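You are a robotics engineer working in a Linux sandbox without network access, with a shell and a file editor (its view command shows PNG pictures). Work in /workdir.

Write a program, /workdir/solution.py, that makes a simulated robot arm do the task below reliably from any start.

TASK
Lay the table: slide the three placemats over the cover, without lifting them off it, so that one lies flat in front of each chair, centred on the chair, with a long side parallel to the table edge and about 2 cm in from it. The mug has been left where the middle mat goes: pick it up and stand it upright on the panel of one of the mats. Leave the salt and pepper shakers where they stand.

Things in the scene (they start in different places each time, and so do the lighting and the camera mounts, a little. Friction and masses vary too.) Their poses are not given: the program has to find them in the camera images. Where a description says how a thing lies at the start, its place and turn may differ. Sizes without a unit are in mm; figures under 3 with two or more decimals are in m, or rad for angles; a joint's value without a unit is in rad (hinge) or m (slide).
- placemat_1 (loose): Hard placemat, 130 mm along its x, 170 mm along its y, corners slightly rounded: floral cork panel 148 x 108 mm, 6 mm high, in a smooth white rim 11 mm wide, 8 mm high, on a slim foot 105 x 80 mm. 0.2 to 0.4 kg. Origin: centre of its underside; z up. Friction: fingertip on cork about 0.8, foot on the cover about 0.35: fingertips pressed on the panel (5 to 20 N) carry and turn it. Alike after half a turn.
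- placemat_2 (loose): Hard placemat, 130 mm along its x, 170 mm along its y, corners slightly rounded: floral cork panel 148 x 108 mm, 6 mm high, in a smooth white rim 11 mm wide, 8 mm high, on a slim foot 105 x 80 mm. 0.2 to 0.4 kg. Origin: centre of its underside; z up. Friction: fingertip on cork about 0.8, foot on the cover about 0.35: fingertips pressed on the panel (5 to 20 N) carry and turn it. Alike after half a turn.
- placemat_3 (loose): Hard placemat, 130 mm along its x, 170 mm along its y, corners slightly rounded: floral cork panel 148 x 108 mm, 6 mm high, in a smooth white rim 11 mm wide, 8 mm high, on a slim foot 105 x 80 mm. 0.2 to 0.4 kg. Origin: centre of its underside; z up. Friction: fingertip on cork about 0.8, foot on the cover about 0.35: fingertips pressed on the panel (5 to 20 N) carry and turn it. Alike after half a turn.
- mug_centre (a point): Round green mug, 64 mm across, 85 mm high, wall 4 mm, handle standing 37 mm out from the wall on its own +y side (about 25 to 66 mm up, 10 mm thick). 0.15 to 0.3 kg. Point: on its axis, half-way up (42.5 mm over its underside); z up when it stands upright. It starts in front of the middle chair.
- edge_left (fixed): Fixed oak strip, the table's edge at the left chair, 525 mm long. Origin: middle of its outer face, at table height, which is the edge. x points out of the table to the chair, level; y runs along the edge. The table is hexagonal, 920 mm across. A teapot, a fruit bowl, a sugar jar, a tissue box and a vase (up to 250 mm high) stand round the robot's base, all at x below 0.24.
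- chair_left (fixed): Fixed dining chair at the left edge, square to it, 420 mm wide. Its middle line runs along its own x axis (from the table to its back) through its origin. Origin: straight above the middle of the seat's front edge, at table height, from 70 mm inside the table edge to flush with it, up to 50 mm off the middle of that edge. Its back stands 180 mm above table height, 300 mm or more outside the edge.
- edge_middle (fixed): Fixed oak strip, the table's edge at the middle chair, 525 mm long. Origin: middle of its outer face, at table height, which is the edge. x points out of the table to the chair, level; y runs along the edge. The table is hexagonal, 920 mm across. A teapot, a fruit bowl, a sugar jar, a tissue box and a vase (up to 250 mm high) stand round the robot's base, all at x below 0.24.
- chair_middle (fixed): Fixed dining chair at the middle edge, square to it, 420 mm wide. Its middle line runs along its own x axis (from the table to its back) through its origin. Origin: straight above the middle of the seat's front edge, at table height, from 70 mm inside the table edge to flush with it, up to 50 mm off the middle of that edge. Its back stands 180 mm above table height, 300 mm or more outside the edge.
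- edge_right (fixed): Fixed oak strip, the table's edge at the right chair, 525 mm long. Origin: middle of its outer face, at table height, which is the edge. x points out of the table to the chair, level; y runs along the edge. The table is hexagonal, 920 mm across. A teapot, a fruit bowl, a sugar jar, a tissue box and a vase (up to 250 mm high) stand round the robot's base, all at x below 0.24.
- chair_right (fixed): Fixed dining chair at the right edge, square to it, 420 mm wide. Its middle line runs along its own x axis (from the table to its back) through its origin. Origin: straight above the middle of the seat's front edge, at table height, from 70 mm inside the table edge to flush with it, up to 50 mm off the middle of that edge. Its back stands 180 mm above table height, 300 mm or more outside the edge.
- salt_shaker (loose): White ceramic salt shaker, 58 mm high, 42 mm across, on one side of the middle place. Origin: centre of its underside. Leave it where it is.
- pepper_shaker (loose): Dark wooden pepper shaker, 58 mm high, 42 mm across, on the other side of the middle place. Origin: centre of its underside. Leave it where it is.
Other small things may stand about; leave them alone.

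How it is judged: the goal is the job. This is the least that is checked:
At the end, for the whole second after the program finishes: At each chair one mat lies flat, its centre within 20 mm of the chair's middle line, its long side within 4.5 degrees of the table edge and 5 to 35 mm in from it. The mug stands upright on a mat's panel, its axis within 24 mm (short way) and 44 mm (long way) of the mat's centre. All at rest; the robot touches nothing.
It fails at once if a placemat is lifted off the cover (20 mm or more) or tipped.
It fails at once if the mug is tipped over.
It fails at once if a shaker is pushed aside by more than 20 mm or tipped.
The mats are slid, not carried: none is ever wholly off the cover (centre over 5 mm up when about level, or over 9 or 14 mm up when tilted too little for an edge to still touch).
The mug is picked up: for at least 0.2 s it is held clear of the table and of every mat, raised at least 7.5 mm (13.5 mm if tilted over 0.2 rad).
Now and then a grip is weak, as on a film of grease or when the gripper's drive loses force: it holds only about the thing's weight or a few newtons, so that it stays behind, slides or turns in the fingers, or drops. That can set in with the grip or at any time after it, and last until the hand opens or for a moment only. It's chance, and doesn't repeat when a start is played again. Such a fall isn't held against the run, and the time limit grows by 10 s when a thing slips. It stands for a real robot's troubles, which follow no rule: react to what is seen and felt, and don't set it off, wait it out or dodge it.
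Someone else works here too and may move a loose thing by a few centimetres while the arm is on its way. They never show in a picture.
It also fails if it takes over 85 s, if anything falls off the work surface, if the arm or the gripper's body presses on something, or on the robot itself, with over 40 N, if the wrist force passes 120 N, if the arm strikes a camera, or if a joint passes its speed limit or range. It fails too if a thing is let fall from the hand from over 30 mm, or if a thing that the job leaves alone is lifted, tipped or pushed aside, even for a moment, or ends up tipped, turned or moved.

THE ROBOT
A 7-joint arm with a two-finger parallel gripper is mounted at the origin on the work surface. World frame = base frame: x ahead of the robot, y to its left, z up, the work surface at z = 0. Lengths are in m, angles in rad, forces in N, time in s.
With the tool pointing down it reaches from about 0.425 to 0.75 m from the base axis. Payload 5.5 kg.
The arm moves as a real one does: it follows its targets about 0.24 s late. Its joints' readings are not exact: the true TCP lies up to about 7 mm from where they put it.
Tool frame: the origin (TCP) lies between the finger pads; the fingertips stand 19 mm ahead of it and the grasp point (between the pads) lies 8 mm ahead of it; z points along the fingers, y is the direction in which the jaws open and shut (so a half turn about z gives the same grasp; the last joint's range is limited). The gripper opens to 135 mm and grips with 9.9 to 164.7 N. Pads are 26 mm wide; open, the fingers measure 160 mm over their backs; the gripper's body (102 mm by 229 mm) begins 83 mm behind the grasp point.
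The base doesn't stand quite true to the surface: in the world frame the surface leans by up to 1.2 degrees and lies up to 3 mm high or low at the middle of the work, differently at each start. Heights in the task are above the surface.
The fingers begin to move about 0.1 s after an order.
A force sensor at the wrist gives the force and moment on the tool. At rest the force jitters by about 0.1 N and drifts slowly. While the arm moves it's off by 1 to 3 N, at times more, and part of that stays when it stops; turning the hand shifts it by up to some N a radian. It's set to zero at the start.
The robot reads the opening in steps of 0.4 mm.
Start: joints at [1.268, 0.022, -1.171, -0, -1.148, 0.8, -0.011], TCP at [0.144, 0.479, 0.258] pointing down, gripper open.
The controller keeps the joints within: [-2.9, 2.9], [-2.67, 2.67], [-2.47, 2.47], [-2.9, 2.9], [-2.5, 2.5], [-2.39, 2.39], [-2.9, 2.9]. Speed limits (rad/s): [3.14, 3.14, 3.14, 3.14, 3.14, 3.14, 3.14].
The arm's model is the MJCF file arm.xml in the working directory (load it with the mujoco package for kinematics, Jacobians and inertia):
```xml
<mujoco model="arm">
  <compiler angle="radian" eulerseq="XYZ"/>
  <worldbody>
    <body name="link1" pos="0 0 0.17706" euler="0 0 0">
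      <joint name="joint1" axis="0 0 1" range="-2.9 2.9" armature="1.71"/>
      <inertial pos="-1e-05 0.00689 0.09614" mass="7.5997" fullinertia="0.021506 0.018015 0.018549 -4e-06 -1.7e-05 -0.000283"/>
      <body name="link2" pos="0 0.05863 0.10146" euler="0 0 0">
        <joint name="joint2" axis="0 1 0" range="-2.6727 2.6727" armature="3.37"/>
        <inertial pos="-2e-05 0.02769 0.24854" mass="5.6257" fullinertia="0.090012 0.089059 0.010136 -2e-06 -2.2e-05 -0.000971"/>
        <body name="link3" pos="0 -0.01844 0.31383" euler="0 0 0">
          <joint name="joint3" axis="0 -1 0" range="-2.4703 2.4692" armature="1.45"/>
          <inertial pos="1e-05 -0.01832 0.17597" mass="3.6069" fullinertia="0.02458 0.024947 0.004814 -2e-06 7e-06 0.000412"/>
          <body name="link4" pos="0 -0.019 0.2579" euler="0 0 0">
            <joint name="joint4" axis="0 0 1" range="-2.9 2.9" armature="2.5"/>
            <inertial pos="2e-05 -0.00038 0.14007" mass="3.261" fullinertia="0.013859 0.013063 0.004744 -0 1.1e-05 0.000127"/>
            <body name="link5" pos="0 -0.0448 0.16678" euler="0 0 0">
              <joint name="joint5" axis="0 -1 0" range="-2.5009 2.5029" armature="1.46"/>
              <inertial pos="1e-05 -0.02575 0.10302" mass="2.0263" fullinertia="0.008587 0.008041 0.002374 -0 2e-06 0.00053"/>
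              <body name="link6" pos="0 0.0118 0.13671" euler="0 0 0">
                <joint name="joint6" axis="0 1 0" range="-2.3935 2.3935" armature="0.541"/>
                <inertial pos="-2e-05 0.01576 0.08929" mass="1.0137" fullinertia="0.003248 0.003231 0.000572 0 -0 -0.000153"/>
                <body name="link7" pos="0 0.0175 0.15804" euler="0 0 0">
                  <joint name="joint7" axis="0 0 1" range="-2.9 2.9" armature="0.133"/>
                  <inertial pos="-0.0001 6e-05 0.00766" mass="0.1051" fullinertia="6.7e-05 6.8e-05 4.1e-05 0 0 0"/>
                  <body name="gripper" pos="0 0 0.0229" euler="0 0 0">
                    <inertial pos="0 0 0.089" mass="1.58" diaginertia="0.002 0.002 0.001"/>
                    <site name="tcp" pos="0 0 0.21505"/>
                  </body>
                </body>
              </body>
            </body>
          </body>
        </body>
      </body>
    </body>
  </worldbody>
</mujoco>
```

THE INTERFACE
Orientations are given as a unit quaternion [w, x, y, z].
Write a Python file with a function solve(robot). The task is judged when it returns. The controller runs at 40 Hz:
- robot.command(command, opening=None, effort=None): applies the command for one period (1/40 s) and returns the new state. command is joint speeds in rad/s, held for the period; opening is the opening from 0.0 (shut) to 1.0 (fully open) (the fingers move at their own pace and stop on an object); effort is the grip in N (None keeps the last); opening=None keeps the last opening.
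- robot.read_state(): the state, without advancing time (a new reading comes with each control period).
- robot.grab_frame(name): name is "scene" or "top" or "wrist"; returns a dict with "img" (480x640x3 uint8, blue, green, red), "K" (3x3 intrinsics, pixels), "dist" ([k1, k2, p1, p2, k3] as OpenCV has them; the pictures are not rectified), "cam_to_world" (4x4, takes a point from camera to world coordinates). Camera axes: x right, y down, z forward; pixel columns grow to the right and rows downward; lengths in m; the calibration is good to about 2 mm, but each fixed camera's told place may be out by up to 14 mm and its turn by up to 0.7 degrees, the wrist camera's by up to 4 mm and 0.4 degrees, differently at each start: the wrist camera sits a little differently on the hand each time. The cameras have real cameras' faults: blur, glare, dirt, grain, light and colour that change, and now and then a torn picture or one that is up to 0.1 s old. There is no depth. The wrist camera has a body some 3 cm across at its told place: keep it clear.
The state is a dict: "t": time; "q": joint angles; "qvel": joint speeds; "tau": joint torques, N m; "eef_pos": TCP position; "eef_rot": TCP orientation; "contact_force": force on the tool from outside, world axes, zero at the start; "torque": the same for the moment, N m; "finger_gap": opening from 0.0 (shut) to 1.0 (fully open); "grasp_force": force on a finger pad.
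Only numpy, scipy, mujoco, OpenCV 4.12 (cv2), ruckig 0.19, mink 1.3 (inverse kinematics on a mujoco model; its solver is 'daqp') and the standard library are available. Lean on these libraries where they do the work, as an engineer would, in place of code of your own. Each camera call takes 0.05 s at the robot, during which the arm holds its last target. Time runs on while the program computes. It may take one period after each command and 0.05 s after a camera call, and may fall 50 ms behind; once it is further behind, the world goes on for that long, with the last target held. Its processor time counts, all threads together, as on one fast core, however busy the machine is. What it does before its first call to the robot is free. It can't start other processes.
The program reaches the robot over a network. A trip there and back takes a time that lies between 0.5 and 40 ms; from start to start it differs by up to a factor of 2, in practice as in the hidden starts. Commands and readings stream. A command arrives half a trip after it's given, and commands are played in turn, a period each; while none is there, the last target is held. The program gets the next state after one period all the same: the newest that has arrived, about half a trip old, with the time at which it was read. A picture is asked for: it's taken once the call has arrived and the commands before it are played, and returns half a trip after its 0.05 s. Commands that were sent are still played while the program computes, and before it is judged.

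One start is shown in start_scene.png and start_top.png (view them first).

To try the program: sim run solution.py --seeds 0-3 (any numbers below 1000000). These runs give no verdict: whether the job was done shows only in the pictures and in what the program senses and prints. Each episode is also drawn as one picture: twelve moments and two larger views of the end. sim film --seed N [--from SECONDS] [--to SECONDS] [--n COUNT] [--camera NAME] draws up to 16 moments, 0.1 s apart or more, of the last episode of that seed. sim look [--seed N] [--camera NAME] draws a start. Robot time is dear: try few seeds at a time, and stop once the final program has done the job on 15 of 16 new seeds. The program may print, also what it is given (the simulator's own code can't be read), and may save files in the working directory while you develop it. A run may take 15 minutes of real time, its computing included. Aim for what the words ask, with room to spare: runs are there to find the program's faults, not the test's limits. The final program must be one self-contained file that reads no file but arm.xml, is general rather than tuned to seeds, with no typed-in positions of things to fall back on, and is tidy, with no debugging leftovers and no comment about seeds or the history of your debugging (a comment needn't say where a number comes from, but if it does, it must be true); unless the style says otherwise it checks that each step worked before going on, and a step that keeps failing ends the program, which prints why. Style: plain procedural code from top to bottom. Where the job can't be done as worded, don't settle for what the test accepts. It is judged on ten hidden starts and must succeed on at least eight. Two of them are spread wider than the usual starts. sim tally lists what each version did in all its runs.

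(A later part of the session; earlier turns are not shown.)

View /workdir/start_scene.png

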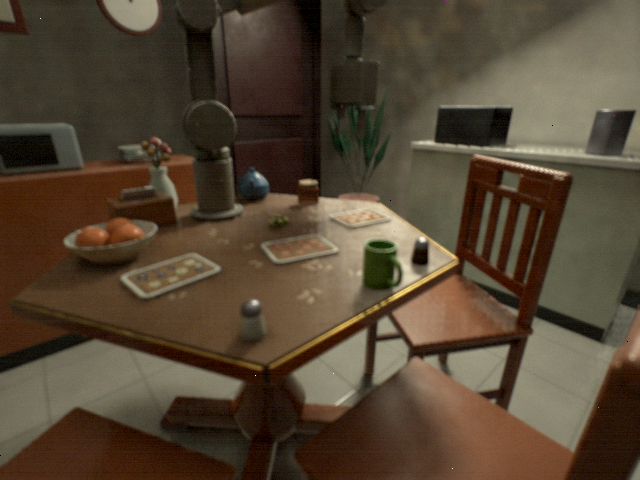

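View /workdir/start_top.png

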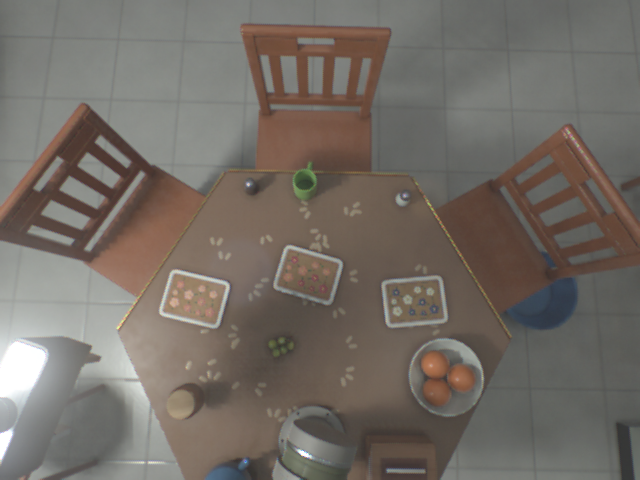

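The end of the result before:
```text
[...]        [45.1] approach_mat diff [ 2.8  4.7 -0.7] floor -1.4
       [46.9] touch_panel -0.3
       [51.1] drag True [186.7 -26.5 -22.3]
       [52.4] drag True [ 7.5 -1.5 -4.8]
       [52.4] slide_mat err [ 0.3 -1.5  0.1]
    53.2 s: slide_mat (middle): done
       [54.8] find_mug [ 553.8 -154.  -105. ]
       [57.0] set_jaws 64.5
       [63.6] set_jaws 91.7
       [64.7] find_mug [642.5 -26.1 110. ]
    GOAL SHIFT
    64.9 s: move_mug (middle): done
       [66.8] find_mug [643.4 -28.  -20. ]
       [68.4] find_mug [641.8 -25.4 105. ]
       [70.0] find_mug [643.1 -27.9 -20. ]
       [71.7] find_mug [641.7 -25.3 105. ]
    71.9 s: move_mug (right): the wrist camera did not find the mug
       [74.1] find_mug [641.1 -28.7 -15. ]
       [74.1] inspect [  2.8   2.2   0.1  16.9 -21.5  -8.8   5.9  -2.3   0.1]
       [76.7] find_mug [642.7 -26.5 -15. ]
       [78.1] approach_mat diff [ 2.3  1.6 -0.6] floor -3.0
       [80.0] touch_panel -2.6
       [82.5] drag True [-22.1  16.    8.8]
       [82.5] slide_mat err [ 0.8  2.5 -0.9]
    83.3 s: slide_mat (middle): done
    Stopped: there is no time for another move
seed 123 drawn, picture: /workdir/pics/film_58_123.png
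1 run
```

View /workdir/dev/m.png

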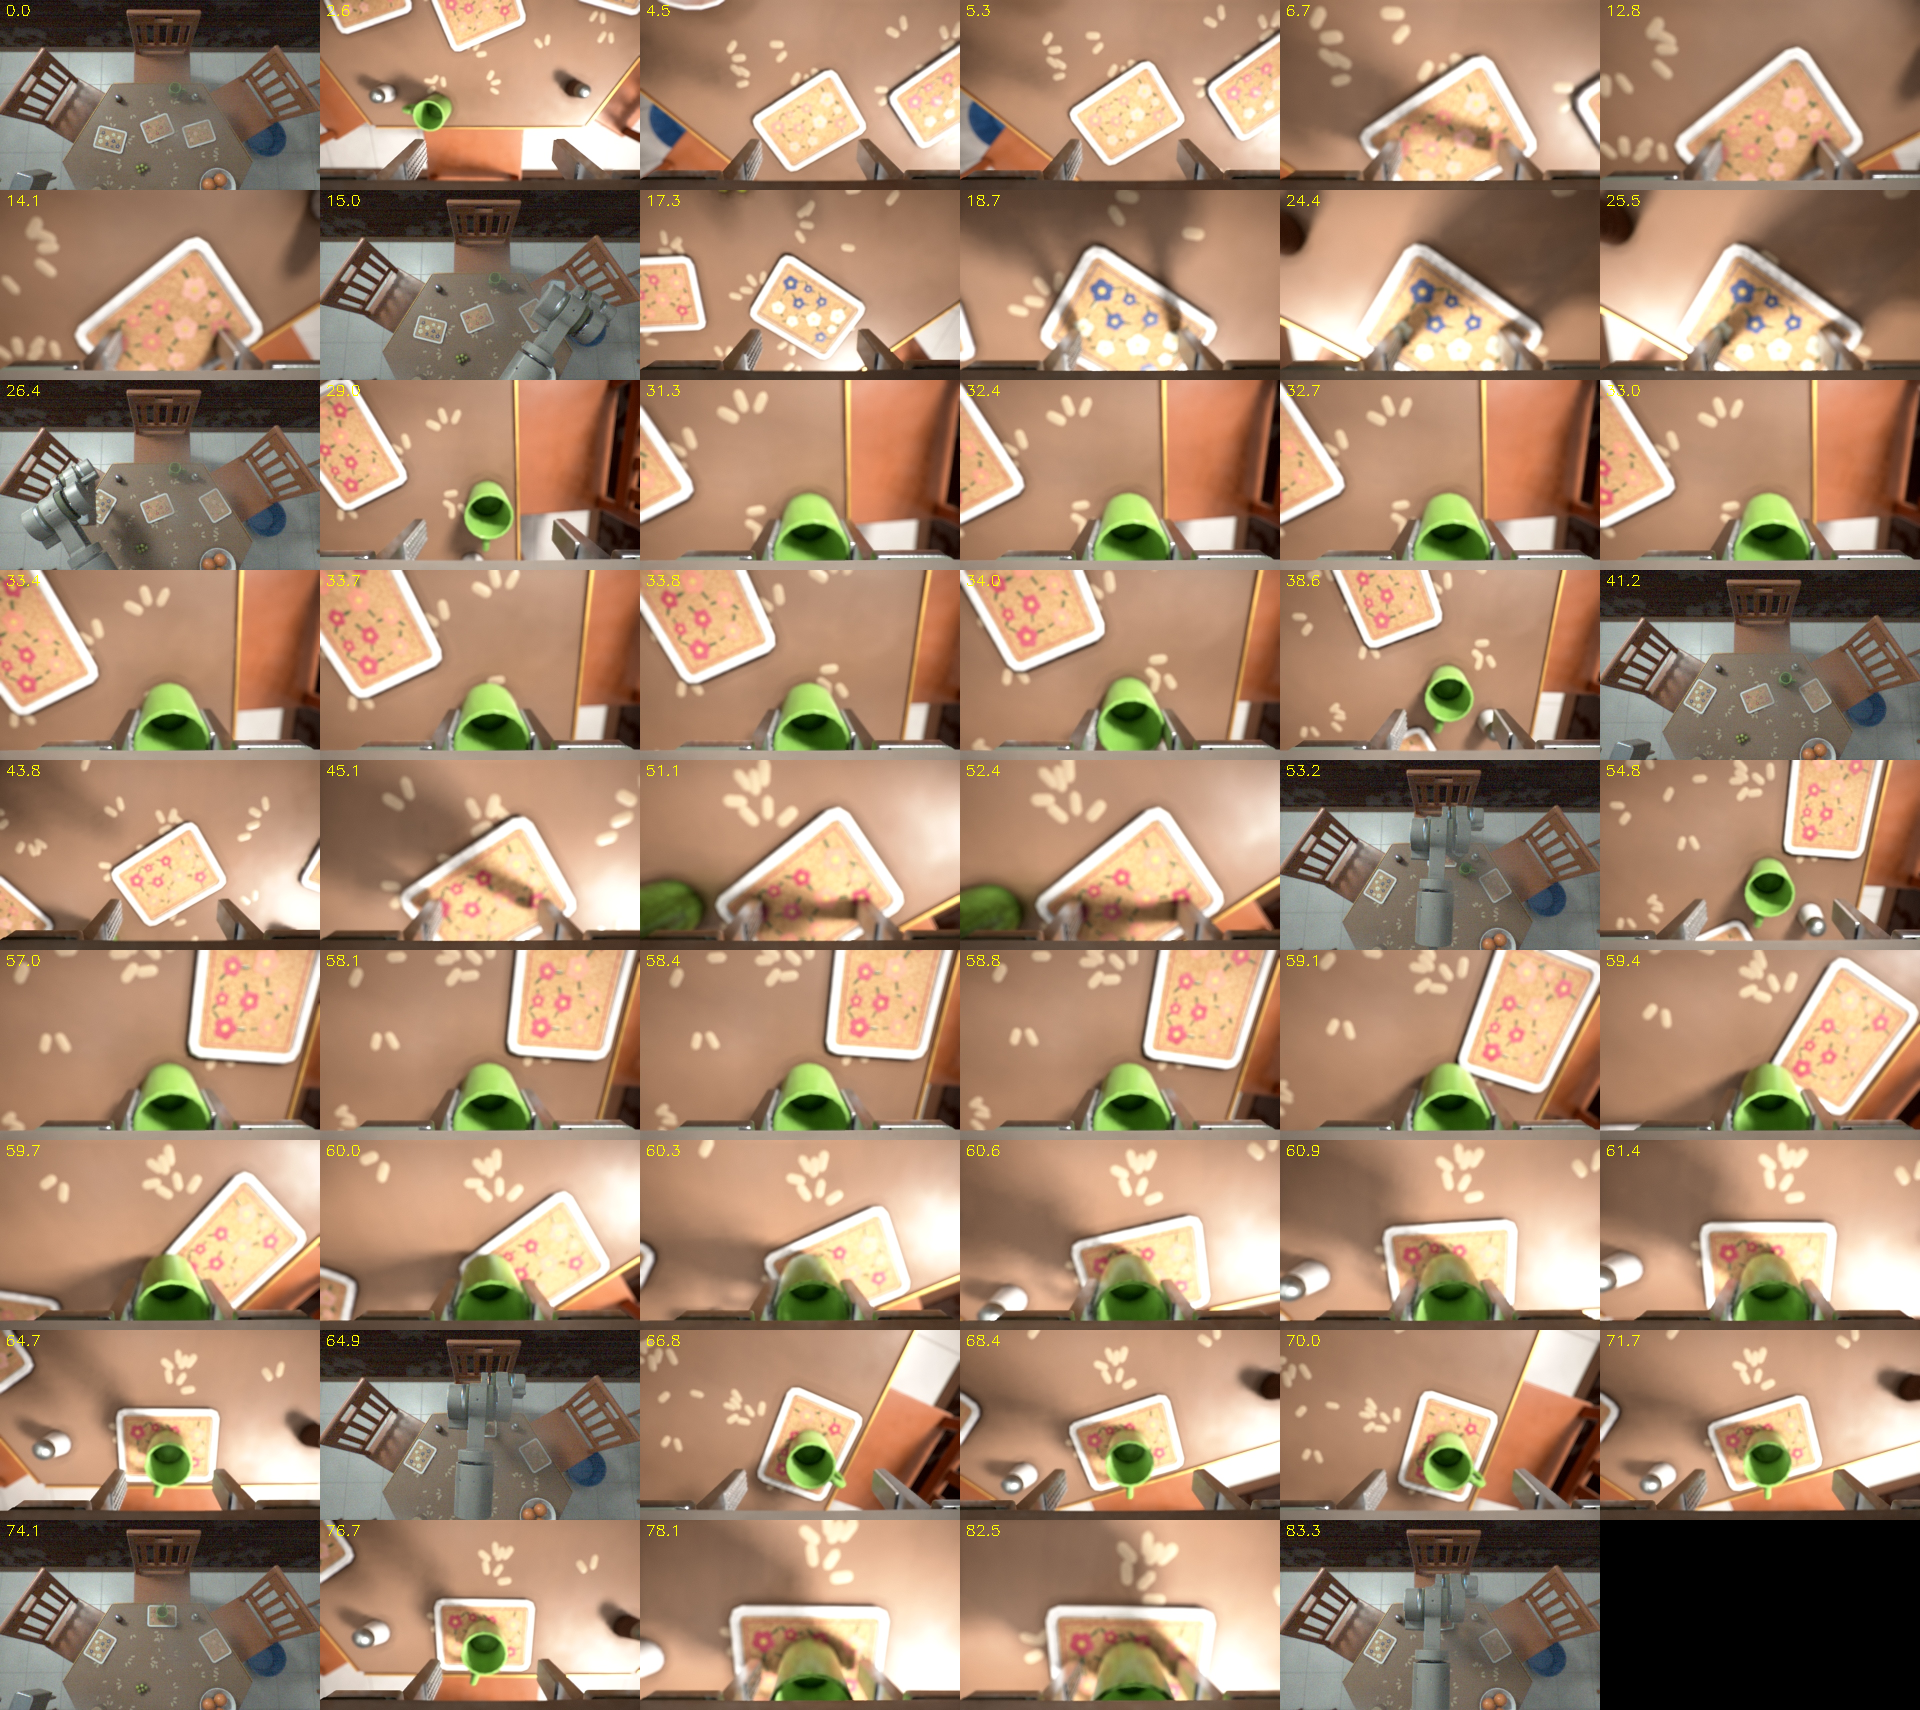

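```bash
cd /workdir; python - <<'E'
import sys; sys.path.insert(0,'dev'); from ed import Ed
e=Ed('solution.py'); rep=e.rep
rep('''def find_mug(frame, edges, low, high, floor):
    """Pose of the upright mug, yaw being the handle's direction, or None. Its lip is a bright ring round green."""''','''def find_mug(frame, edges, low, high, floor, handle=None):
    """Pose of the upright mug, yaw being the handle's direction, or None. Its lip is a bright ring round green.

    If the handle does not show, it keeps the direction given, or else is taken to be hidden behind the mug.
    """''')
e.between("    window = tuple(slice(max(i - 60","def find_clutter",'''    window = tuple(slice(max(i - 60, 0), i + 60) for i in best)
    points, votes = points[window], np.clip(green[window] / within[best], 0, 1) - 0.33
    body = mug_outline(frame, points, z, ring[:2] + (MUG_RADIUS + 0.003) * CIRCLE, (floor, z))
    votes[body | ~seen[window]] = 0
    yaws, heights = np.radians(np.arange(-180, 180, 5)), floor + np.array([0.025, 0.066])
    totals = [votes[mug_outline(frame, points, z, placed(HANDLE, [*ring[:2], yaw]), heights)].sum() for yaw in yaws]
    if handle is None or max(totals) > 6:
        handle = yaws[np.argmax(totals)]
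    return np.array([*ring[:2], handle])


''')
rep('''    return find_mug(picture(arm, "wrist", 2), scene.edges, arm.pose[:2] - 0.16, arm.pose[:2] + 0.16, floor)''','''    frame = picture(arm, "wrist", 2)
    return find_mug(frame, scene.edges, arm.pose[:2] - 0.16, arm.pose[:2] + 0.16, floor, scene.mug[2])''')
rep('''    if not carry(arm, grip, path, max(floor, scene.floors[index]) + CARRY_LIFT + GRIP_HEIGHT):
''','''    held = carry(arm, grip, path, max(floor, scene.floors[index]) + CARRY_LIFT + GRIP_HEIGHT)
    scene.mug = np.array([*arm.pose[:2], arm.pose[3] + handle])
    if not held:
''')
rep('''        scene.mats[index] = pose - scene.offsets[index]
        left''','''        note_mat(scene, index, pose)
        left''')
rep("    scene.mats[index] = mat.pose - scene.offsets[index]\n","    note_mat(scene, index, mat.pose)\n")
rep('''def slide_mat(''','''def note_mat(scene, index, pose):
    """Record a mat's pose as seen from the wrist. A mug that stands on the mat goes with it."""
    pose = pose - scene.offsets[index]
    if mug_host(scene) == index:
        scene.mug += [*(pose[:2] - scene.mats[index, :2]), wrap(pose[2] - scene.mats[index, 2], np.pi)]
    scene.mats[index] = pose


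def slide_mat(''')
rep("scene.differences[index])) < 0.015","scene.differences[index])) < 0.013")
rep("(11 if action is slide_mat else 13)","(12 if action is slide_mat else 13)")
e.save()
E
cat > dev/t8.py <<'E'
import pickle,sys,glob
exec(open('solution.py').read().replace("    if handle is None or","    print('(%.0f)'%max(totals),end='')\n    if handle is None or"))
def A(fs):
    it=iter(fs*9); return SimpleNamespace(robot=SimpleNamespace(grab_frame=lambda n: next(it)))
for s,ts in ((0,(2.6,16.6,17.8,53.8,66.4)),(120,(29.3,39.5)),(123,(29,38.6,54.8,64.7,66.8,68.4,70,71.7,76.7)),(107,(28.3,39.3)),(119,(37.8,47.9))):
  D=pickle.load(open(f'dev/s{s}.pkl','rb')); L=D['log']; E=D['scene'].edges
  for t in ts:
    a=A([dict(f,img=cv2.imdecode(f['img'],1)) for tt,n,f in D['frames'] if abs(tt-t)<.11 and n=='wrist']); p=L[np.argmin(abs(L[:,0]-t)),1:5]
    m=find_mug(picture(a,'wrist',2),E,p[:2]-.16,p[:2]+.16,0.0); print(round(np.degrees(m[2])),end='  ')
  print()
for fs in [pickle.load(open(f'dev/c{i}.pkl','rb'))['top'] for i in range(16)]+[[f for n,f in pickle.load(open(fn,'rb')) if n=='top'] for fn in sorted(glob.glob('dev/v_*'))]:
    f,sc=look_from_above(A(fs)); print(round(np.degrees(sc.mug[2])),end='  ')
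E
python dev/t8.py; echo; awk 'length>120' solution.py; sed -n '/- planning/,$p' solution.py | head -330
```

```bash
cd /workdir; sed -n '/- moving the mug/,$p' solution.py
```

```text
(-13)155  (-4)5  (-6)155  (-2)-55  (-2)125  

        ridge = (profile[:, inner] - (profile[:, inner - band] + profile[:, inner + band]) / 2) * samples[1][1][:, inner]
        things |= fill(scene.points, placed(MUG_RADIUS * CIRCLE, scene.mug)) | fill(scene.points, placed(HANDLE, scene.mug))
# ---------------------------------------------------------------- planning

def distance_map(mask):
    """Distance to the mask, negative within it."""
    outside, inside = (cv2.distanceTransform(np.uint8(m), cv2.DIST_L2, 3) for m in (~mask, mask))
    return np.minimum((outside - inside) * MAP_STEP, 1.0)


def look_up(scene, distances, xy):
    cells = np.rint((xy - scene.points[0, 0]) / MAP_STEP).astype(int)
    return distances[cells[..., 1].clip(0, distances.shape[0] - 1), cells[..., 0].clip(0, distances.shape[1] - 1)]


def clearances(scene, distances, outline, poses):
    """Least distance from an outline to the obstacles, for each of an array of poses."""
    along, across = unit(poses[..., None, 2]), unit(poses[..., None, 2] + np.pi / 2)
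    return look_up(scene, distances, poses[..., None, :2] + outline[:, :1] * along + outline[:, 1:] * across).min(-1)


def curves(controls, count):
    """Points on cubic Bezier curves."""
    s = np.linspace(0, 1, count)[:, None]
    return np.hstack([(1 - s) ** 3, 3 * s * (1 - s) ** 2, 3 * s ** 2 * (1 - s), s ** 3]) @ controls


def plan(scene, obstacles, outline, start, goal):
    """A short, smooth path of poses that keeps an outline on the table and away from the obstacles."""
    distances = np.minimum(distance_map(obstacles), scene.inside + MARGIN - 0.008)
    bends = grid((-0.14, -0.14), (0.141, 0.141), 0.02).reshape(-1, 2)
    controls = []
    for turned in ((1 / 3, 2 / 3), (0, 0), (0, 1), (1, 1)):
        lines = np.tile(np.linspace(start, goal, 4), (len(bends), 1, 1))
        lines[:, 1:3, :2] += bends[:, None]
        lines[:, 1:3, 2] = start[2] + np.array(turned) * (goal[2] - start[2])
        controls.extend(lines)
    paths = curves(np.array(controls), 20)
    crowding = np.maximum(MARGIN - clearances(scene, distances, outline, paths), 0)
    lengths = np.linalg.norm(np.diff(paths, axis=1) * [1, 1, 0.1], axis=-1)
    cost = np.sum(lengths * (1 + (crowding[:, 1:] + crowding[:, :-1]) ** 2 / 0.012 ** 2), 1)
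    return curves(controls[cost.argmin()], 80)


def mug_offset(scene, index):
    return np.abs(local(scene.mug[:2], scene.mats[index]))


def mug_host(scene):
    """Index of the mat in whose middle the mug stands, or None."""
    return next((i for i in range(3) if np.all(mug_offset(scene, i) < MUG_TOLERANCE)), None)


def mug_hinders(scene, index):
    """Whether the mug stands on a mat in such a way that the fingers cannot press on either side of it."""
    offset, handle = mug_offset(scene, index), wrap(scene.mug[2] - scene.mats[index, 2], np.pi)
    straddled = mug_host(scene) == index and offset[1] < 0.010 and abs(handle) < 1.0
    return np.all(offset < MAT_HALF + MUG_RADIUS / 2) and not straddled


def plan_slide(scene, index):
    """Path of a mat to its place, and how much closer it comes to the other mats and the mug than is safe."""
    things = np.zeros(scene.points.shape[:2], bool)
    for other in {0, 1, 2} - {index}:
        things |= fill(scene.points, placed(box(MAT_HALF), scene.mats[other]))
    if mug_host(scene) != index:
        things |= fill(scene.points, placed(MUG_RADIUS * CIRCLE, scene.mug)) | fill(scene.points, placed(HANDLE, scene.mug))
    start, goal = scene.mats[index].copy(), scene.goals[index]
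    start[2] = bearing(start) + wrap(start[2] - bearing(start), np.pi)
    goal = np.array([*goal[:2], start[2] + wrap(goal[2] - start[2], np.pi)])
    if abs(goal[2] - bearing(goal)) > 1.9:
        goal[2] = scene.goals[index][2]
    path = plan(scene, things | scene.clutter, MAT_OUTLINE, start, goal)
    room = clearances(scene, distance_map(things), MAT_OUTLINE, path)
    return path, min(max(room[0], 0.0) - 0.003, 0.010) - room.min()


def plan_grasp(scene):
    """Yaw of the hand and opening of the jaws that keep the fingers clear of the handle and of the clutter."""
    distances = distance_map(scene.clutter)
    options = []
    for yaw in bearing(scene.mug) + np.radians(np.arange(-100, 101, 5)):
        askew = abs(wrap(yaw - scene.mug[2], np.pi))
        for opening in (FULL_OPENING, 0.115, 0.095):
            fingers = stations(box([0.013, opening / 2 + FINGER_THICKNESS]), 9, 0.0)[0]
            room = clearances(scene, distances, fingers, np.array([*scene.mug[:2], yaw]))
            cost = askew + 0.3 * abs(yaw - bearing(scene.mug)) - 5 * opening + 60 * max(MARGIN - room, 0)
            options += [(cost, yaw, opening)] if askew < 0.7 else []
    return min(options)[1:]


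# ---------------------------------------------------------------- moving the arm

def hand_rotation(yaw):
    return Rotation.from_euler("ZY", [yaw, np.pi]).as_matrix()


def connect(robot):
    model = mujoco.MjModel.from_xml_path("arm.xml")
    model.joint("joint3").range[1] = -0.35  # the elbow stays bent; joint 6 gives the last of the reach
    arm = SimpleNamespace(robot=robot, ik=mink.Configuration(model), trim=np.zeros(7), sense=np.zeros(7))
    arm.tasks = [mink.FrameTask("tcp", "site", position_cost=1.0, orientation_cost=0.5),
                 mink.PostureTask(model, cost=[0, 0, 0, 0, 0, 0.01, 0], gain=0.15)]
    arm.limits = [mink.ConfigurationLimit(model), mink.VelocityLimit(model, {f"joint{i}": 2.4 for i in range(1, 8)})]
    arm.state = robot.read_state()
    arm.ik.update(arm.state["q"])
    arm.tasks[1].set_target(arm.state["q"])
    tcp = arm.ik.get_transform_frame_to_world("tcp", "site").as_matrix()
    arm.pose = arm.home = np.array([*tcp[:3, 3], bearing(-tcp[:, 0])])
    return arm


def step(arm, pose, trim=None, **grip):
    """One control period towards a hand pose. The trim is added to the joint targets, and fades if not renewed."""
    arm.pose = np.array(pose, float)
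    rotation = mink.SO3.from_matrix(hand_rotation(arm.pose[3]))
    arm.tasks[0].set_target(mink.SE3.from_rotation_and_translation(rotation, arm.pose[:3]))
    arm.speeds = mink.solve_ik(arm.ik, arm.tasks, DT, "daqp", damping=1e-6, limits=arm.limits)
    arm.ik.integrate_inplace(arm.speeds, DT)
    arm.sense = np.where(np.abs(arm.speeds) > 0.004, np.sign(arm.speeds), arm.sense)
    trim = 0.85 * arm.trim if trim is None else trim
    arm.state = arm.robot.command(arm.speeds + (trim - arm.trim) / DT, **grip)
    arm.trim = trim


def ramp(length, speed, acceleration):
    """Fractions of the way, one per period, of a smooth move."""
    order, motion = ruckig.InputParameter(1), ruckig.Trajectory(1)
    length = max(length, 1e-4)
    order.target_position, order.max_velocity = [length], [speed]
    order.max_acceleration, order.max_jerk = [acceleration], [10 * acceleration]
    ruckig.Ruckig(1).calculate(order, motion)
    times = np.minimum(np.arange(DT, motion.duration + DT, DT), motion.duration)
    return np.array([motion.at_time(t)[0][0] for t in times]) / length


def timed(path, speed, turn_rate):
    """A path of table poses resampled to one pose per period."""
    lengths = np.linalg.norm(np.diff(path, axis=0) * [1, 1, speed / turn_rate], axis=1)
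    along = np.append(0, np.cumsum(lengths))
    return np.transpose([np.interp(ramp(along[-1], speed, 2.5 * speed) * along[-1], along, c) for c in path.T])


def move(arm, goal, speed=0.55, trim=None, **grip):
    """Move the hand freely, swinging round the base."""
    start, end = (np.array([np.hypot(p[0], p[1]), bearing(p), p[2], p[3] - bearing(p)]) for p in (arm.pose, goal))
    for s in ramp(np.max(np.abs(end - start) / [0.6, 2, 1, 3.5]), speed, 2.5 * speed):
        radius, angle, z, twist = start + s * (end - start)
        step(arm, [*(radius * unit(angle)), z, angle + twist], trim, **grip)


def rise(arm, z):
    move(arm, [*arm.pose[:2], max(z, arm.pose[2]), arm.pose[3]], trim=arm.trim)


def settle(arm, **grip):
    for count in range(40):
        step(arm, arm.pose, **grip)
        if count > 6 and np.abs(arm.state["qvel"]).max() < 0.02:
            break


def lower_to_contact(arm, lowest, speed, force):
    """Lower the resting hand until it meets the force or reaches the lowest height. Says whether it met it."""
    rest = arm.state["contact_force"][2]
    while arm.pose[2] > lowest:
        step(arm, arm.pose - [0, 0, speed * DT, 0])
        if arm.state["contact_force"][2] - rest > force:
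            return True
    return False


def set_jaws(arm, opening, effort=None):
    """Open or shut the jaws and return the gap at which they come to rest."""
    gaps = []
    while len(gaps) < 10 or (np.ptp(gaps[-4:]) > 0.0005 and len(gaps) < 100):
        step(arm, arm.pose, opening=opening / FULL_OPENING, effort=effort)
        gaps.append(arm.state["finger_gap"] * FULL_OPENING)
    return gaps[-1]


# ---------------------------------------------------------------- sliding a mat

def touch_panel(arm, floor):
    """Set the fingertips down on the panel below. Returns the state of the pressure control, or None."""
    zero = arm.state
    if not lower_to_contact(arm, floor + PANEL_TOP + FINGERTIP - 0.014, 0.008, 3.0):
        return None
    return SimpleNamespace(zero=zero, sense=arm.sense, tilt=np.zeros(7), lift=0.0008, force=0.0, balance=0.0)


def press_step(arm, press, pose):
    """One period of pressing at a table pose: hold the force, and tilt the hand so that both fingers bear it."""
    axes = hand_rotation(arm.pose[3])
    force = arm.state["contact_force"] - press.zero["contact_force"]
    moment = arm.state["torque"] - press.zero["torque"] - np.cross(SENSOR_TO_FINGERTIP * axes[:, 2], force)
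    press.force = force[2]
    if press.force > 3:
        press.balance = np.clip(moment @ axes[:, 0] / (press.force * (PRESS_OPENING + FINGER_THICKNESS) / 2), -1, 1)
    else:
        press.balance = 0.0

    # Joints 4 and 6 tilt the hand with next to no change of height.
    tilting = press.balance * (arm.ik.data.xaxis @ axes[:, 0]) * [0, 0, 0, 1, 0, 1, 0]
    press.tilt = np.clip(press.tilt + 0.017 * DT * tilting, -0.05, 0.05)

    # Joints at rest stick, so easing off is slow then: it would only pile up until they move again.
    excess = np.clip(press.force - PRESS_FORCE, -12, 15)
    sticking = excess > 0 and np.abs(arm.speeds[1:3]).max() < 0.01
    press.lift = np.clip(press.lift + (0.00004 if sticking else 0.00028) * DT * excess, -0.015, 0.015)
    upwards = np.zeros(7)
    upwards[[1, 2, 4]] = np.linalg.lstsq(arm.ik.get_frame_jacobian("tcp", "site")[:, [1, 2, 4]], [0, 0, -1, 0, 0, 0])[0]

    trim = (press.tilt + 0.0045 * tilting + (press.lift + 0.00007 * excess) * upwards
            + JOINT_PLAY * (arm.sense - press.sense))
    step(arm, [*pose[:2], arm.pose[2], pose[2]], trim)


def level_hand(arm, press):
    """Press on the spot until the load has come over to the second finger. Says whether the hand is pressing."""
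    first = 0.0
    for count in range(100):
        press_step(arm, press, arm.pose[[0, 1, 3]])
        if press.force > 0.5 * PRESS_FORCE and count > 8:
            first = first or np.sign(press.balance)
            if first * press.balance < 0.6:
                break
    return press.force > 0.5 * PRESS_FORCE


def drag(arm, press, path):
    """Take the pressing hand along a path, waiting wherever the pressure is lacking. Says whether it arrived."""
    poses, waited = timed(path, 0.085, 0.55), 0
    # A pause just after setting off lets the joints take up their friction together.
    for pose in [*poses[:4], *[poses[:4][-1]] * 6, *poses[4:], *[path[-1]] * 14]:
        press_step(arm, press, pose)
        while press.force < 0.3 * PRESS_FORCE:
            waited += 1
            if waited > 100:
                return False
            press_step(arm, press, pose)
    return True


def approach_mat(arm, scene, index, yaw):
    """Bring the fingertips to just above a mat's panel. Returns the mat as the wrist camera sees it, or None."""
    pose = scene.mats[index] + scene.offsets[index]
    skew = yaw - pose[2]
    move(arm, [*pose[:2], HOVER_HEIGHT, yaw], opening=PRESS_OPENING / FULL_OPENING, effort=GRIP_FORCE)
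    earlier = None
    for _ in range(4):
        settle(arm)
        frame, low, high = picture(arm, "wrist", 2), pose[:2] - 0.07, pose[:2] + 0.07
        found = find_mats(frame, low, high, 1, scene.floors[index], 0.45)
        if not found:
            move(arm, [*pose[:2], MUG_LOOK_HEIGHT, yaw])
            continue
        mat = found[0]
        pose, yaw = mat.pose, yaw + wrap(mat.pose[2] + skew - yaw, np.pi)
        if np.linalg.norm(pose[:2] - arm.pose[:2]) > 0.015:
            move(arm, [*pose[:2], HOVER_HEIGHT, yaw])
            continue
        if mug_host(scene) == index:
            mug = find_mug(frame, scene.edges, low - 0.06, high + 0.06, mat.floor + PANEL_TOP)
            if mug is None or abs(local(mug[:2], pose)[1]) > 0.012:
                return None

        # The mat must still lie where it did: by a look from close up, or else by a second one from above.
        move(arm, [*pose[:2], mat.floor + RIM_TOP + FINGERTIP + 0.010, yaw], speed=0.35)
        settle(arm)
        for other in (fit_mat(picture(arm, "wrist", 2), pose, mat.floor, 0.3, False), earlier):
            if other and np.all(np.abs(mat_error(other.pose, pose)) < [0.005, 0.005, 0.06]):
                return mat
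        earlier = mat
        rise(arm, HOVER_HEIGHT)
    return None


def note_mat(scene, index, pose):
    """Record a mat's pose as seen from the wrist. A mug that stands on the mat goes with it."""
    pose = pose - scene.offsets[index]
    if mug_host(scene) == index:
        scene.mug += [*(pose[:2] - scene.mats[index, :2]), wrap(pose[2] - scene.mats[index, 2], np.pi)]
    scene.mats[index] = pose


def slide_mat(arm, scene, index):
    """Slide a mat towards its place. Returns what went wrong, or None."""
    # For a wide turn the fingers stand diagonally, near the rim, which stops the mat from lagging behind.
    start, goal = plan_slide(scene, index)[0][[0, -1]]
    wide = abs(goal[2] - start[2]) > 0.15 and mug_host(scene) != index
    mat = approach_mat(arm, scene, index, start[2] + wide * np.sign(goal[2] - start[2]) * PRESS_SKEW)
    if mat is None:
        return "the wrist camera did not show a clear panel"

    # A difference between the two cameras that is small, or is seen twice, is their error here.
    # Any other means that the mat has been moved.
    difference = np.append(mat.pose[:2] - scene.mats[index][:2], wrap(mat.pose[2] - scene.mats[index][2], np.pi))
    if min(np.linalg.norm((difference - known) * [1, 1, 0.3]) for known in (0, scene.differences[index])) < 0.013:
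        scene.offsets[index] = difference
    scene.differences[index] = difference
    note_mat(scene, index, mat.pose)
    path = plan_slide(scene, index)[0] + scene.offsets[index]
    goal = path[-1].copy()
    path[:, 2] += arm.pose[3] - path[0, 2]

    press = touch_panel(arm, mat.floor)
    if press is None or not level_hand(arm, press):
        return "the fingers did not bear on the panel"
    # Levelling has shifted the fingertips, and the mat with them.
    touched = arm.state["eef_pos"]
    path[:, :2] -= np.linspace(0, 1, len(path))[:, None] * (touched[:2] - arm.pose[:2])
    fingers = box([0.013, PRESS_OPENING / 2 + FINGER_THICKNESS])
    for _ in range(4):
        if not drag(arm, press, path):
            return "the fingers lost the panel"
        tcp = arm.state["eef_pos"]
        scene.floors[index] = tcp[2] - FINGERTIP - PANEL_TOP
        floor = mat.floor + tcp[2] - touched[2]
        held = find_mats(picture(arm, "wrist", 2), tcp[:2] - 0.025, tcp[:2] + 0.025, 1, floor, 0.3, False)
        if not held:
            return "the mat was lost from under the fingers"
        pose = held[0].pose
        note_mat(scene, index, pose)
        left = np.append(goal[:2] - pose[:2], wrap(goal[2] - pose[2], np.pi))
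        on_rim = np.abs(local(placed(fingers, [*tcp[:2], arm.pose[3]]), pose)) > MAT_HALF - 0.004
        if on_rim.any() or (np.linalg.norm(left[:2]) < 0.004 and abs(left[2]) < np.radians(1.2)):
            break
        left[:2] += (turn(left[2]) - np.eye(2)) @ (tcp[:2] - pose[:2])
        path = np.linspace(arm.pose[[0, 1, 3]], arm.pose[[0, 1, 3]] + left, 2)
    return None

Traceback (most recent call last):
  File "/workdir/dev/t8.py", line 9, in <module>
    m=find_mug(picture(a,'wrist',2),E,p[:2]-.16,p[:2]+.16,0.0); print(round(np.degrees(m[2])),end='  ')
                                                                                       ~^^^
TypeError: 'NoneType' object is not subscriptable
```

```text
# ---------------------------------------------------------------- moving the mug

def mug_below(arm, scene, floor):
    """The mug's pose as the wrist camera sees it, or None."""
    settle(arm)
    frame = picture(arm, "wrist", 2)
    return find_mug(frame, scene.edges, arm.pose[:2] - 0.16, arm.pose[:2] + 0.16, floor, scene.mug[2])


def approach_mug(arm, scene, floor):
    """Bring the open jaws to just above the mug. Returns the opening to go down with, or None."""
    height = floor + MUG_LOOK_HEIGHT
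    for _ in range(4):
        yaw, opening = plan_grasp(scene)
        move(arm, [*scene.mug[:2], height, yaw], opening=1.0, effort=GRIP_FORCE)
        mug = mug_below(arm, scene, floor)
        if mug is None:
            height = floor + MUG_LOOK_HEIGHT + 0.08
            continue
        scene.mug = mug
        if np.linalg.norm(mug[:2] - arm.pose[:2]) < 0.012 and abs(wrap(mug[2] - yaw, np.pi)) < 0.8:
            return opening
    return None


def lip_picture(arm, grip):
    """The near side of the held mug's lip, as edges on a map that travels with the hand."""
    frame = picture(arm, "wrist", 1)
    grip.camera = frame["cam_to_world"] if grip.camera is None else grip.camera
    colours = sample(dict(frame, cam_to_world=grip.camera), grip.points, grip.lip_height)[0]
    return np.maximum(-cv2.Sobel(blur(brightness(colours), 2), -1, 1, 0), 0)


def note_grip(arm, gap, floor):
    """Remember how the mug sits in the jaws."""
    points = placed(grid((-0.05, -0.024), (-0.006, 0.024), LIP_STEP), arm.pose[[0, 1, 3]])
    grip = SimpleNamespace(gap=gap, points=points, lip_height=floor + MUG_HEIGHT, camera=None)
    grip.lip = np.median([lip_picture(arm, grip) for _ in range(3)], 0)
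    return grip


def lip_shift(arm, grip):
    """How far the lip has moved across the wrist camera's view since the mug was gripped."""
    reach = 20
    match = cv2.matchTemplate(lip_picture(arm, grip), grip.lip[4:-4, reach:-12], cv2.TM_CCOEFF_NORMED)
    _, best, _, (column, _) = cv2.minMaxLoc(match)
    return abs(column - reach) * LIP_STEP if best > 0.4 else np.inf


def has_slipped(arm, grip):
    """Whether the mug has left the jaws, or has sunk or turned in them by two pictures running."""
    gap = arm.state["finger_gap"] * FULL_OPENING
    return abs(gap - grip.gap) > 0.004 or all(lip_shift(arm, grip) > 0.0022 for _ in range(2))


def carry(arm, grip, path, height):
    """Lift the mug and take it along a path, watching it. Says whether it stayed put in the jaws."""
    move(arm, [*arm.pose[:2], height, arm.pose[3]], speed=0.15)
    settle(arm)
    for count, pose in enumerate(timed(path, 0.15, 1.0)):
        weak = arm.state["grasp_force"] < GRIP_FORCE / 2
        if count % (4 if weak else 10) == 0 and has_slipped(arm, grip):
            return False
        step(arm, [*pose[:2], height, pose[2]])
    settle(arm)
    return not has_slipped(arm, grip)


def set_mug_down(arm, scene, lowest, floor):
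    """Lower the mug until it stands, let go and look at it. Says whether it is upright."""
    settle(arm)
    if lower_to_contact(arm, lowest, 0.012, 5.0):
        step(arm, [*arm.pose[:2], arm.state["eef_pos"][2], arm.pose[3]])
    set_jaws(arm, 2 * MUG_RADIUS + 0.028)
    rise(arm, floor + MUG_LOOK_HEIGHT + 0.01)
    for _ in range(3):
        mug = mug_below(arm, scene, floor)
        if mug is not None:
            scene.mug = mug
            return True
    return False


def move_mug(arm, scene, index):
    """Pick the mug up and stand it in the middle of a mat. Returns what went wrong, or None."""
    on_mat = any(np.all(mug_offset(scene, i) < MAT_HALF) for i in range(3))
    floor = np.mean(scene.floors[[0, 2]]) + on_mat * PANEL_TOP
    opening = approach_mug(arm, scene, floor)
    if opening is None:
        return "the wrist camera did not find the mug"
    move(arm, [*scene.mug[:2], arm.pose[2] - 0.015, arm.pose[3]], opening=opening / FULL_OPENING)
    move(arm, [*scene.mug[:2], floor + GRIP_HEIGHT, arm.pose[3]], speed=0.2)
    settle(arm)
    gap = set_jaws(arm, 0.0, GRIP_FORCE)
    if abs(gap - 2 * MUG_RADIUS) > 0.006:
        set_jaws(arm, opening)
        return "the jaws did not close on the mug's wall"
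    grip = note_grip(arm, gap, floor)

    # The mug travels just clear of the mats, so round the clutter, and ends with its handle across the mat.
    start, goal = arm.pose[[0, 1, 3]], scene.mats[index] + scene.offsets[index]
    goal[2] = bearing(goal) + wrap(goal[2] - bearing(goal), np.pi)
    handle = scene.mug[2] - start[2]
    outline = np.vstack([(MUG_RADIUS + 0.016) * CIRCLE, placed(HANDLE, [0, 0, handle])])
    path = plan(scene, scene.clutter, outline, start, goal)
    held = carry(arm, grip, path, max(floor, scene.floors[index]) + CARRY_LIFT + GRIP_HEIGHT)
    scene.mug = np.array([*arm.pose[:2], arm.pose[3] + handle])
    if not held:
        scene.deadline = TIME_LIMIT + SLIP_ALLOWANCE
        set_mug_down(arm, scene, floor + GRIP_HEIGHT - 0.006, floor)
        return "the mug slipped in the jaws"
    panel = scene.floors[index] + PANEL_TOP
    move(arm, [*goal[:2], panel + GRIP_HEIGHT + 0.011, goal[2]], speed=0.1)
    if not set_mug_down(arm, scene, panel + GRIP_HEIGHT - 0.012, panel):
        return "the mug is not seen standing on the mat"
    scene.mug -= scene.offsets[index]
    return None


# ---------------------------------------------------------------- the job

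def corrected(frame, correction):
    """A top picture with its camera moved by a pose, so that it agrees with the arm."""
    motion = np.eye(4)
    motion[:2, :2], motion[:2, 3] = turn(correction[2]), correction[:2]
    return dict(frame, cam_to_world=motion @ frame["cam_to_world"])


def update_mats(scene, frame, share):
    """Take the mats' poses from a top picture, as far as it shows them. Says whether it showed all three."""
    found = np.array([mat.shown for mat in find_mats(frame, WORK_AREA[0] + 0.08, WORK_AREA[1] - 0.08, 3, 0.0, share)])
    if len(found):
        old, new = linear_sum_assignment(np.sum((scene.mats[:, None, :2] - found[:, :2]) ** 2, -1))
        scene.mats[old] = found[new]
    return len(found) == 3


def update_mug(scene, frame):
    """Take the mug's pose from a top picture. Says whether it was there."""
    mug = find_mug(frame, scene.edges, *WORK_AREA, 0.0)
    scene.mug = scene.mug if mug is None else mug
    return mug is not None


def look_from_above(arm):
    """The first look with the top camera: the frame, the edges, the places of the mats, and the loose things."""
    for _ in range(4):
        frame = picture(arm, "top", 5)
        edges = find_edges(frame, (0.1, -0.12), (0.4, 0.12))
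        if edges is None:
            continue
        chairs = [find_chair(frame, edge) for edge in edges]
        if None in chairs:
            continue
        goals = np.array([[*placed(np.array([-EDGE_GAP - MAT_HALF[0], chair]), edge), edge[2]]
                          for edge, chair in zip(edges, chairs)])
        scene = SimpleNamespace(edges=edges, goals=goals, mats=goals.copy(), mug=None)
        if update_mats(scene, frame, 0.6) and update_mug(scene, frame):
            return frame, scene
    raise Failure("the top camera does not show the table's edges, the chairs, three mats and the mug")


def look_from_wrist(arm, scene):
    """Look at the table's two corners from the wrist. Returns the frame and the top camera's correction."""
    edge, wanted = scene.edges[1], corners(scene.edges)
    centre = placed(np.array([-APOTHEM, 0]), edge)
    move(arm, [*placed(np.array([-0.08, 0]), edge), SURVEY_HEIGHT, edge[2]])
    for _ in range(3):
        settle(arm)
        frame = picture(arm, "wrist", 2)
        edges = find_edges(frame, centre - 0.05, centre + 0.05)
        if edges is not None:
            seen = corners(edges)
            scale = np.linalg.norm(seen[0] - seen[1]) / np.linalg.norm(wanted[0] - wanted[1])
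            if abs(scale - 1) < 0.05:
                angle = bearing(seen[0] - seen[1]) - bearing(wanted[0] - wanted[1])
                middle = true_place(frame, seen.mean(0), 0.0, scale)[:2]
                return frame, np.array([*(middle - turn(angle) @ wanted.mean(0)), angle])
    raise Failure("the wrist camera does not show the table's corners")


def survey(arm):
    """Everything on and round the table, in the arm's coordinates."""
    top, scene = look_from_above(arm)
    wrist, scene.correction = look_from_wrist(arm, scene)
    top = corrected(top, scene.correction)
    for poses in (scene.edges, scene.goals, scene.mats, scene.mug):
        poses[..., :2] = placed(poses[..., :2], scene.correction)
        poses[..., 2] += scene.correction[2]
    scene.points = grid(*WORK_AREA, MAP_STEP)
    scene.inside = inside(scene.points, scene.edges)
    scene.clutter = find_clutter(top, scene) | find_clutter(wrist, scene)
    scene.offsets, scene.differences, scene.floors = np.zeros((3, 3)), np.zeros((3, 3)), np.zeros(3)
    scene.deadline = TIME_LIMIT
    return scene


def inspect(arm, scene):
    """Move out of the top camera's way and measure everything again."""
    if arm.state["t"] > scene.deadline - 4:
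        raise Failure("there is no time to check the result")
    move(arm, arm.home)
    settle(arm)
    for _ in range(3):
        frame = corrected(picture(arm, "top", 4), scene.correction)
        if update_mats(scene, frame, 0.55) and update_mug(scene, frame):
            return
    raise Failure("the top camera no longer shows three mats and an upright mug")


def in_place(scene, index):
    return np.all(np.abs(mat_error(scene.mats[index], scene.goals[index])) < MAT_TOLERANCE)


def next_job(scene):
    """What to do next, as (action, index of the mat), or None if the table is laid."""
    blocked = {}
    for index in (2, 0, 1):
        if in_place(scene, index):
            continue
        if mug_hinders(scene, index):
            break
        blocked[index] = plan_slide(scene, index)[1]
        if blocked[index] <= 0:
            return slide_mat, index
    else:
        if mug_host(scene) is not None:
            return (slide_mat, min(blocked, key=blocked.get)) if blocked else None
    hosts = [i for i in range(3) if in_place(scene, i)] or [0, 2]
    return move_mug, min(hosts, key=lambda i: np.linalg.norm(scene.mats[i, :2] - scene.mug[:2]))


def lay_table(arm):
    scene = survey(arm)
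    inspected, tries = False, Counter()
    while True:
        job = next_job(scene)
        if job is None and inspected:
            return scene
        if job is None:
            inspect(arm, scene)
            inspected = True
            continue
        action, index = job
        tries[job] += 1
        if tries[job] > 3:
            raise Failure(f"{action.__name__} ({PLACES[index]}) has been tried three times without success")
        if arm.state["t"] > scene.deadline - (12 if action is slide_mat else 13):
            raise Failure("there is no time for another move")
        trouble = action(arm, scene, index)
        rise(arm, HOVER_HEIGHT - 0.02)
        print(f"{arm.state['t']:.1f} s: {action.__name__} ({PLACES[index]}): {trouble or 'done'}")
        inspected = bool(trouble)
        if trouble:
            inspect(arm, scene)
        else:
            update_mats(scene, corrected(picture(arm, "top", 3), scene.correction), 0.9)


def solve(robot):
    arm = connect(robot)
    try:
        scene = lay_table(arm)
    except Failure as failure:
        print("Stopped:", failure)
        settle(arm)
        return
    for place, mat, goal in zip(PLACES, scene.mats, scene.goals):
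        outwards, sideways, askew = mat_error(mat, goal)
        print(f"{place} mat: {1000 * (EDGE_GAP - outwards):.0f} mm from the edge, {1000 * sideways:+.0f} mm off the "
              f"chair's line, {np.degrees(askew):+.1f} degrees")
    host = mug_host(scene)
    print(f"The table is laid; the mug is {1000 * np.linalg.norm(mug_offset(scene, host)):.0f} mm from the middle of "
          f"the {PLACES[host]} mat.")
```

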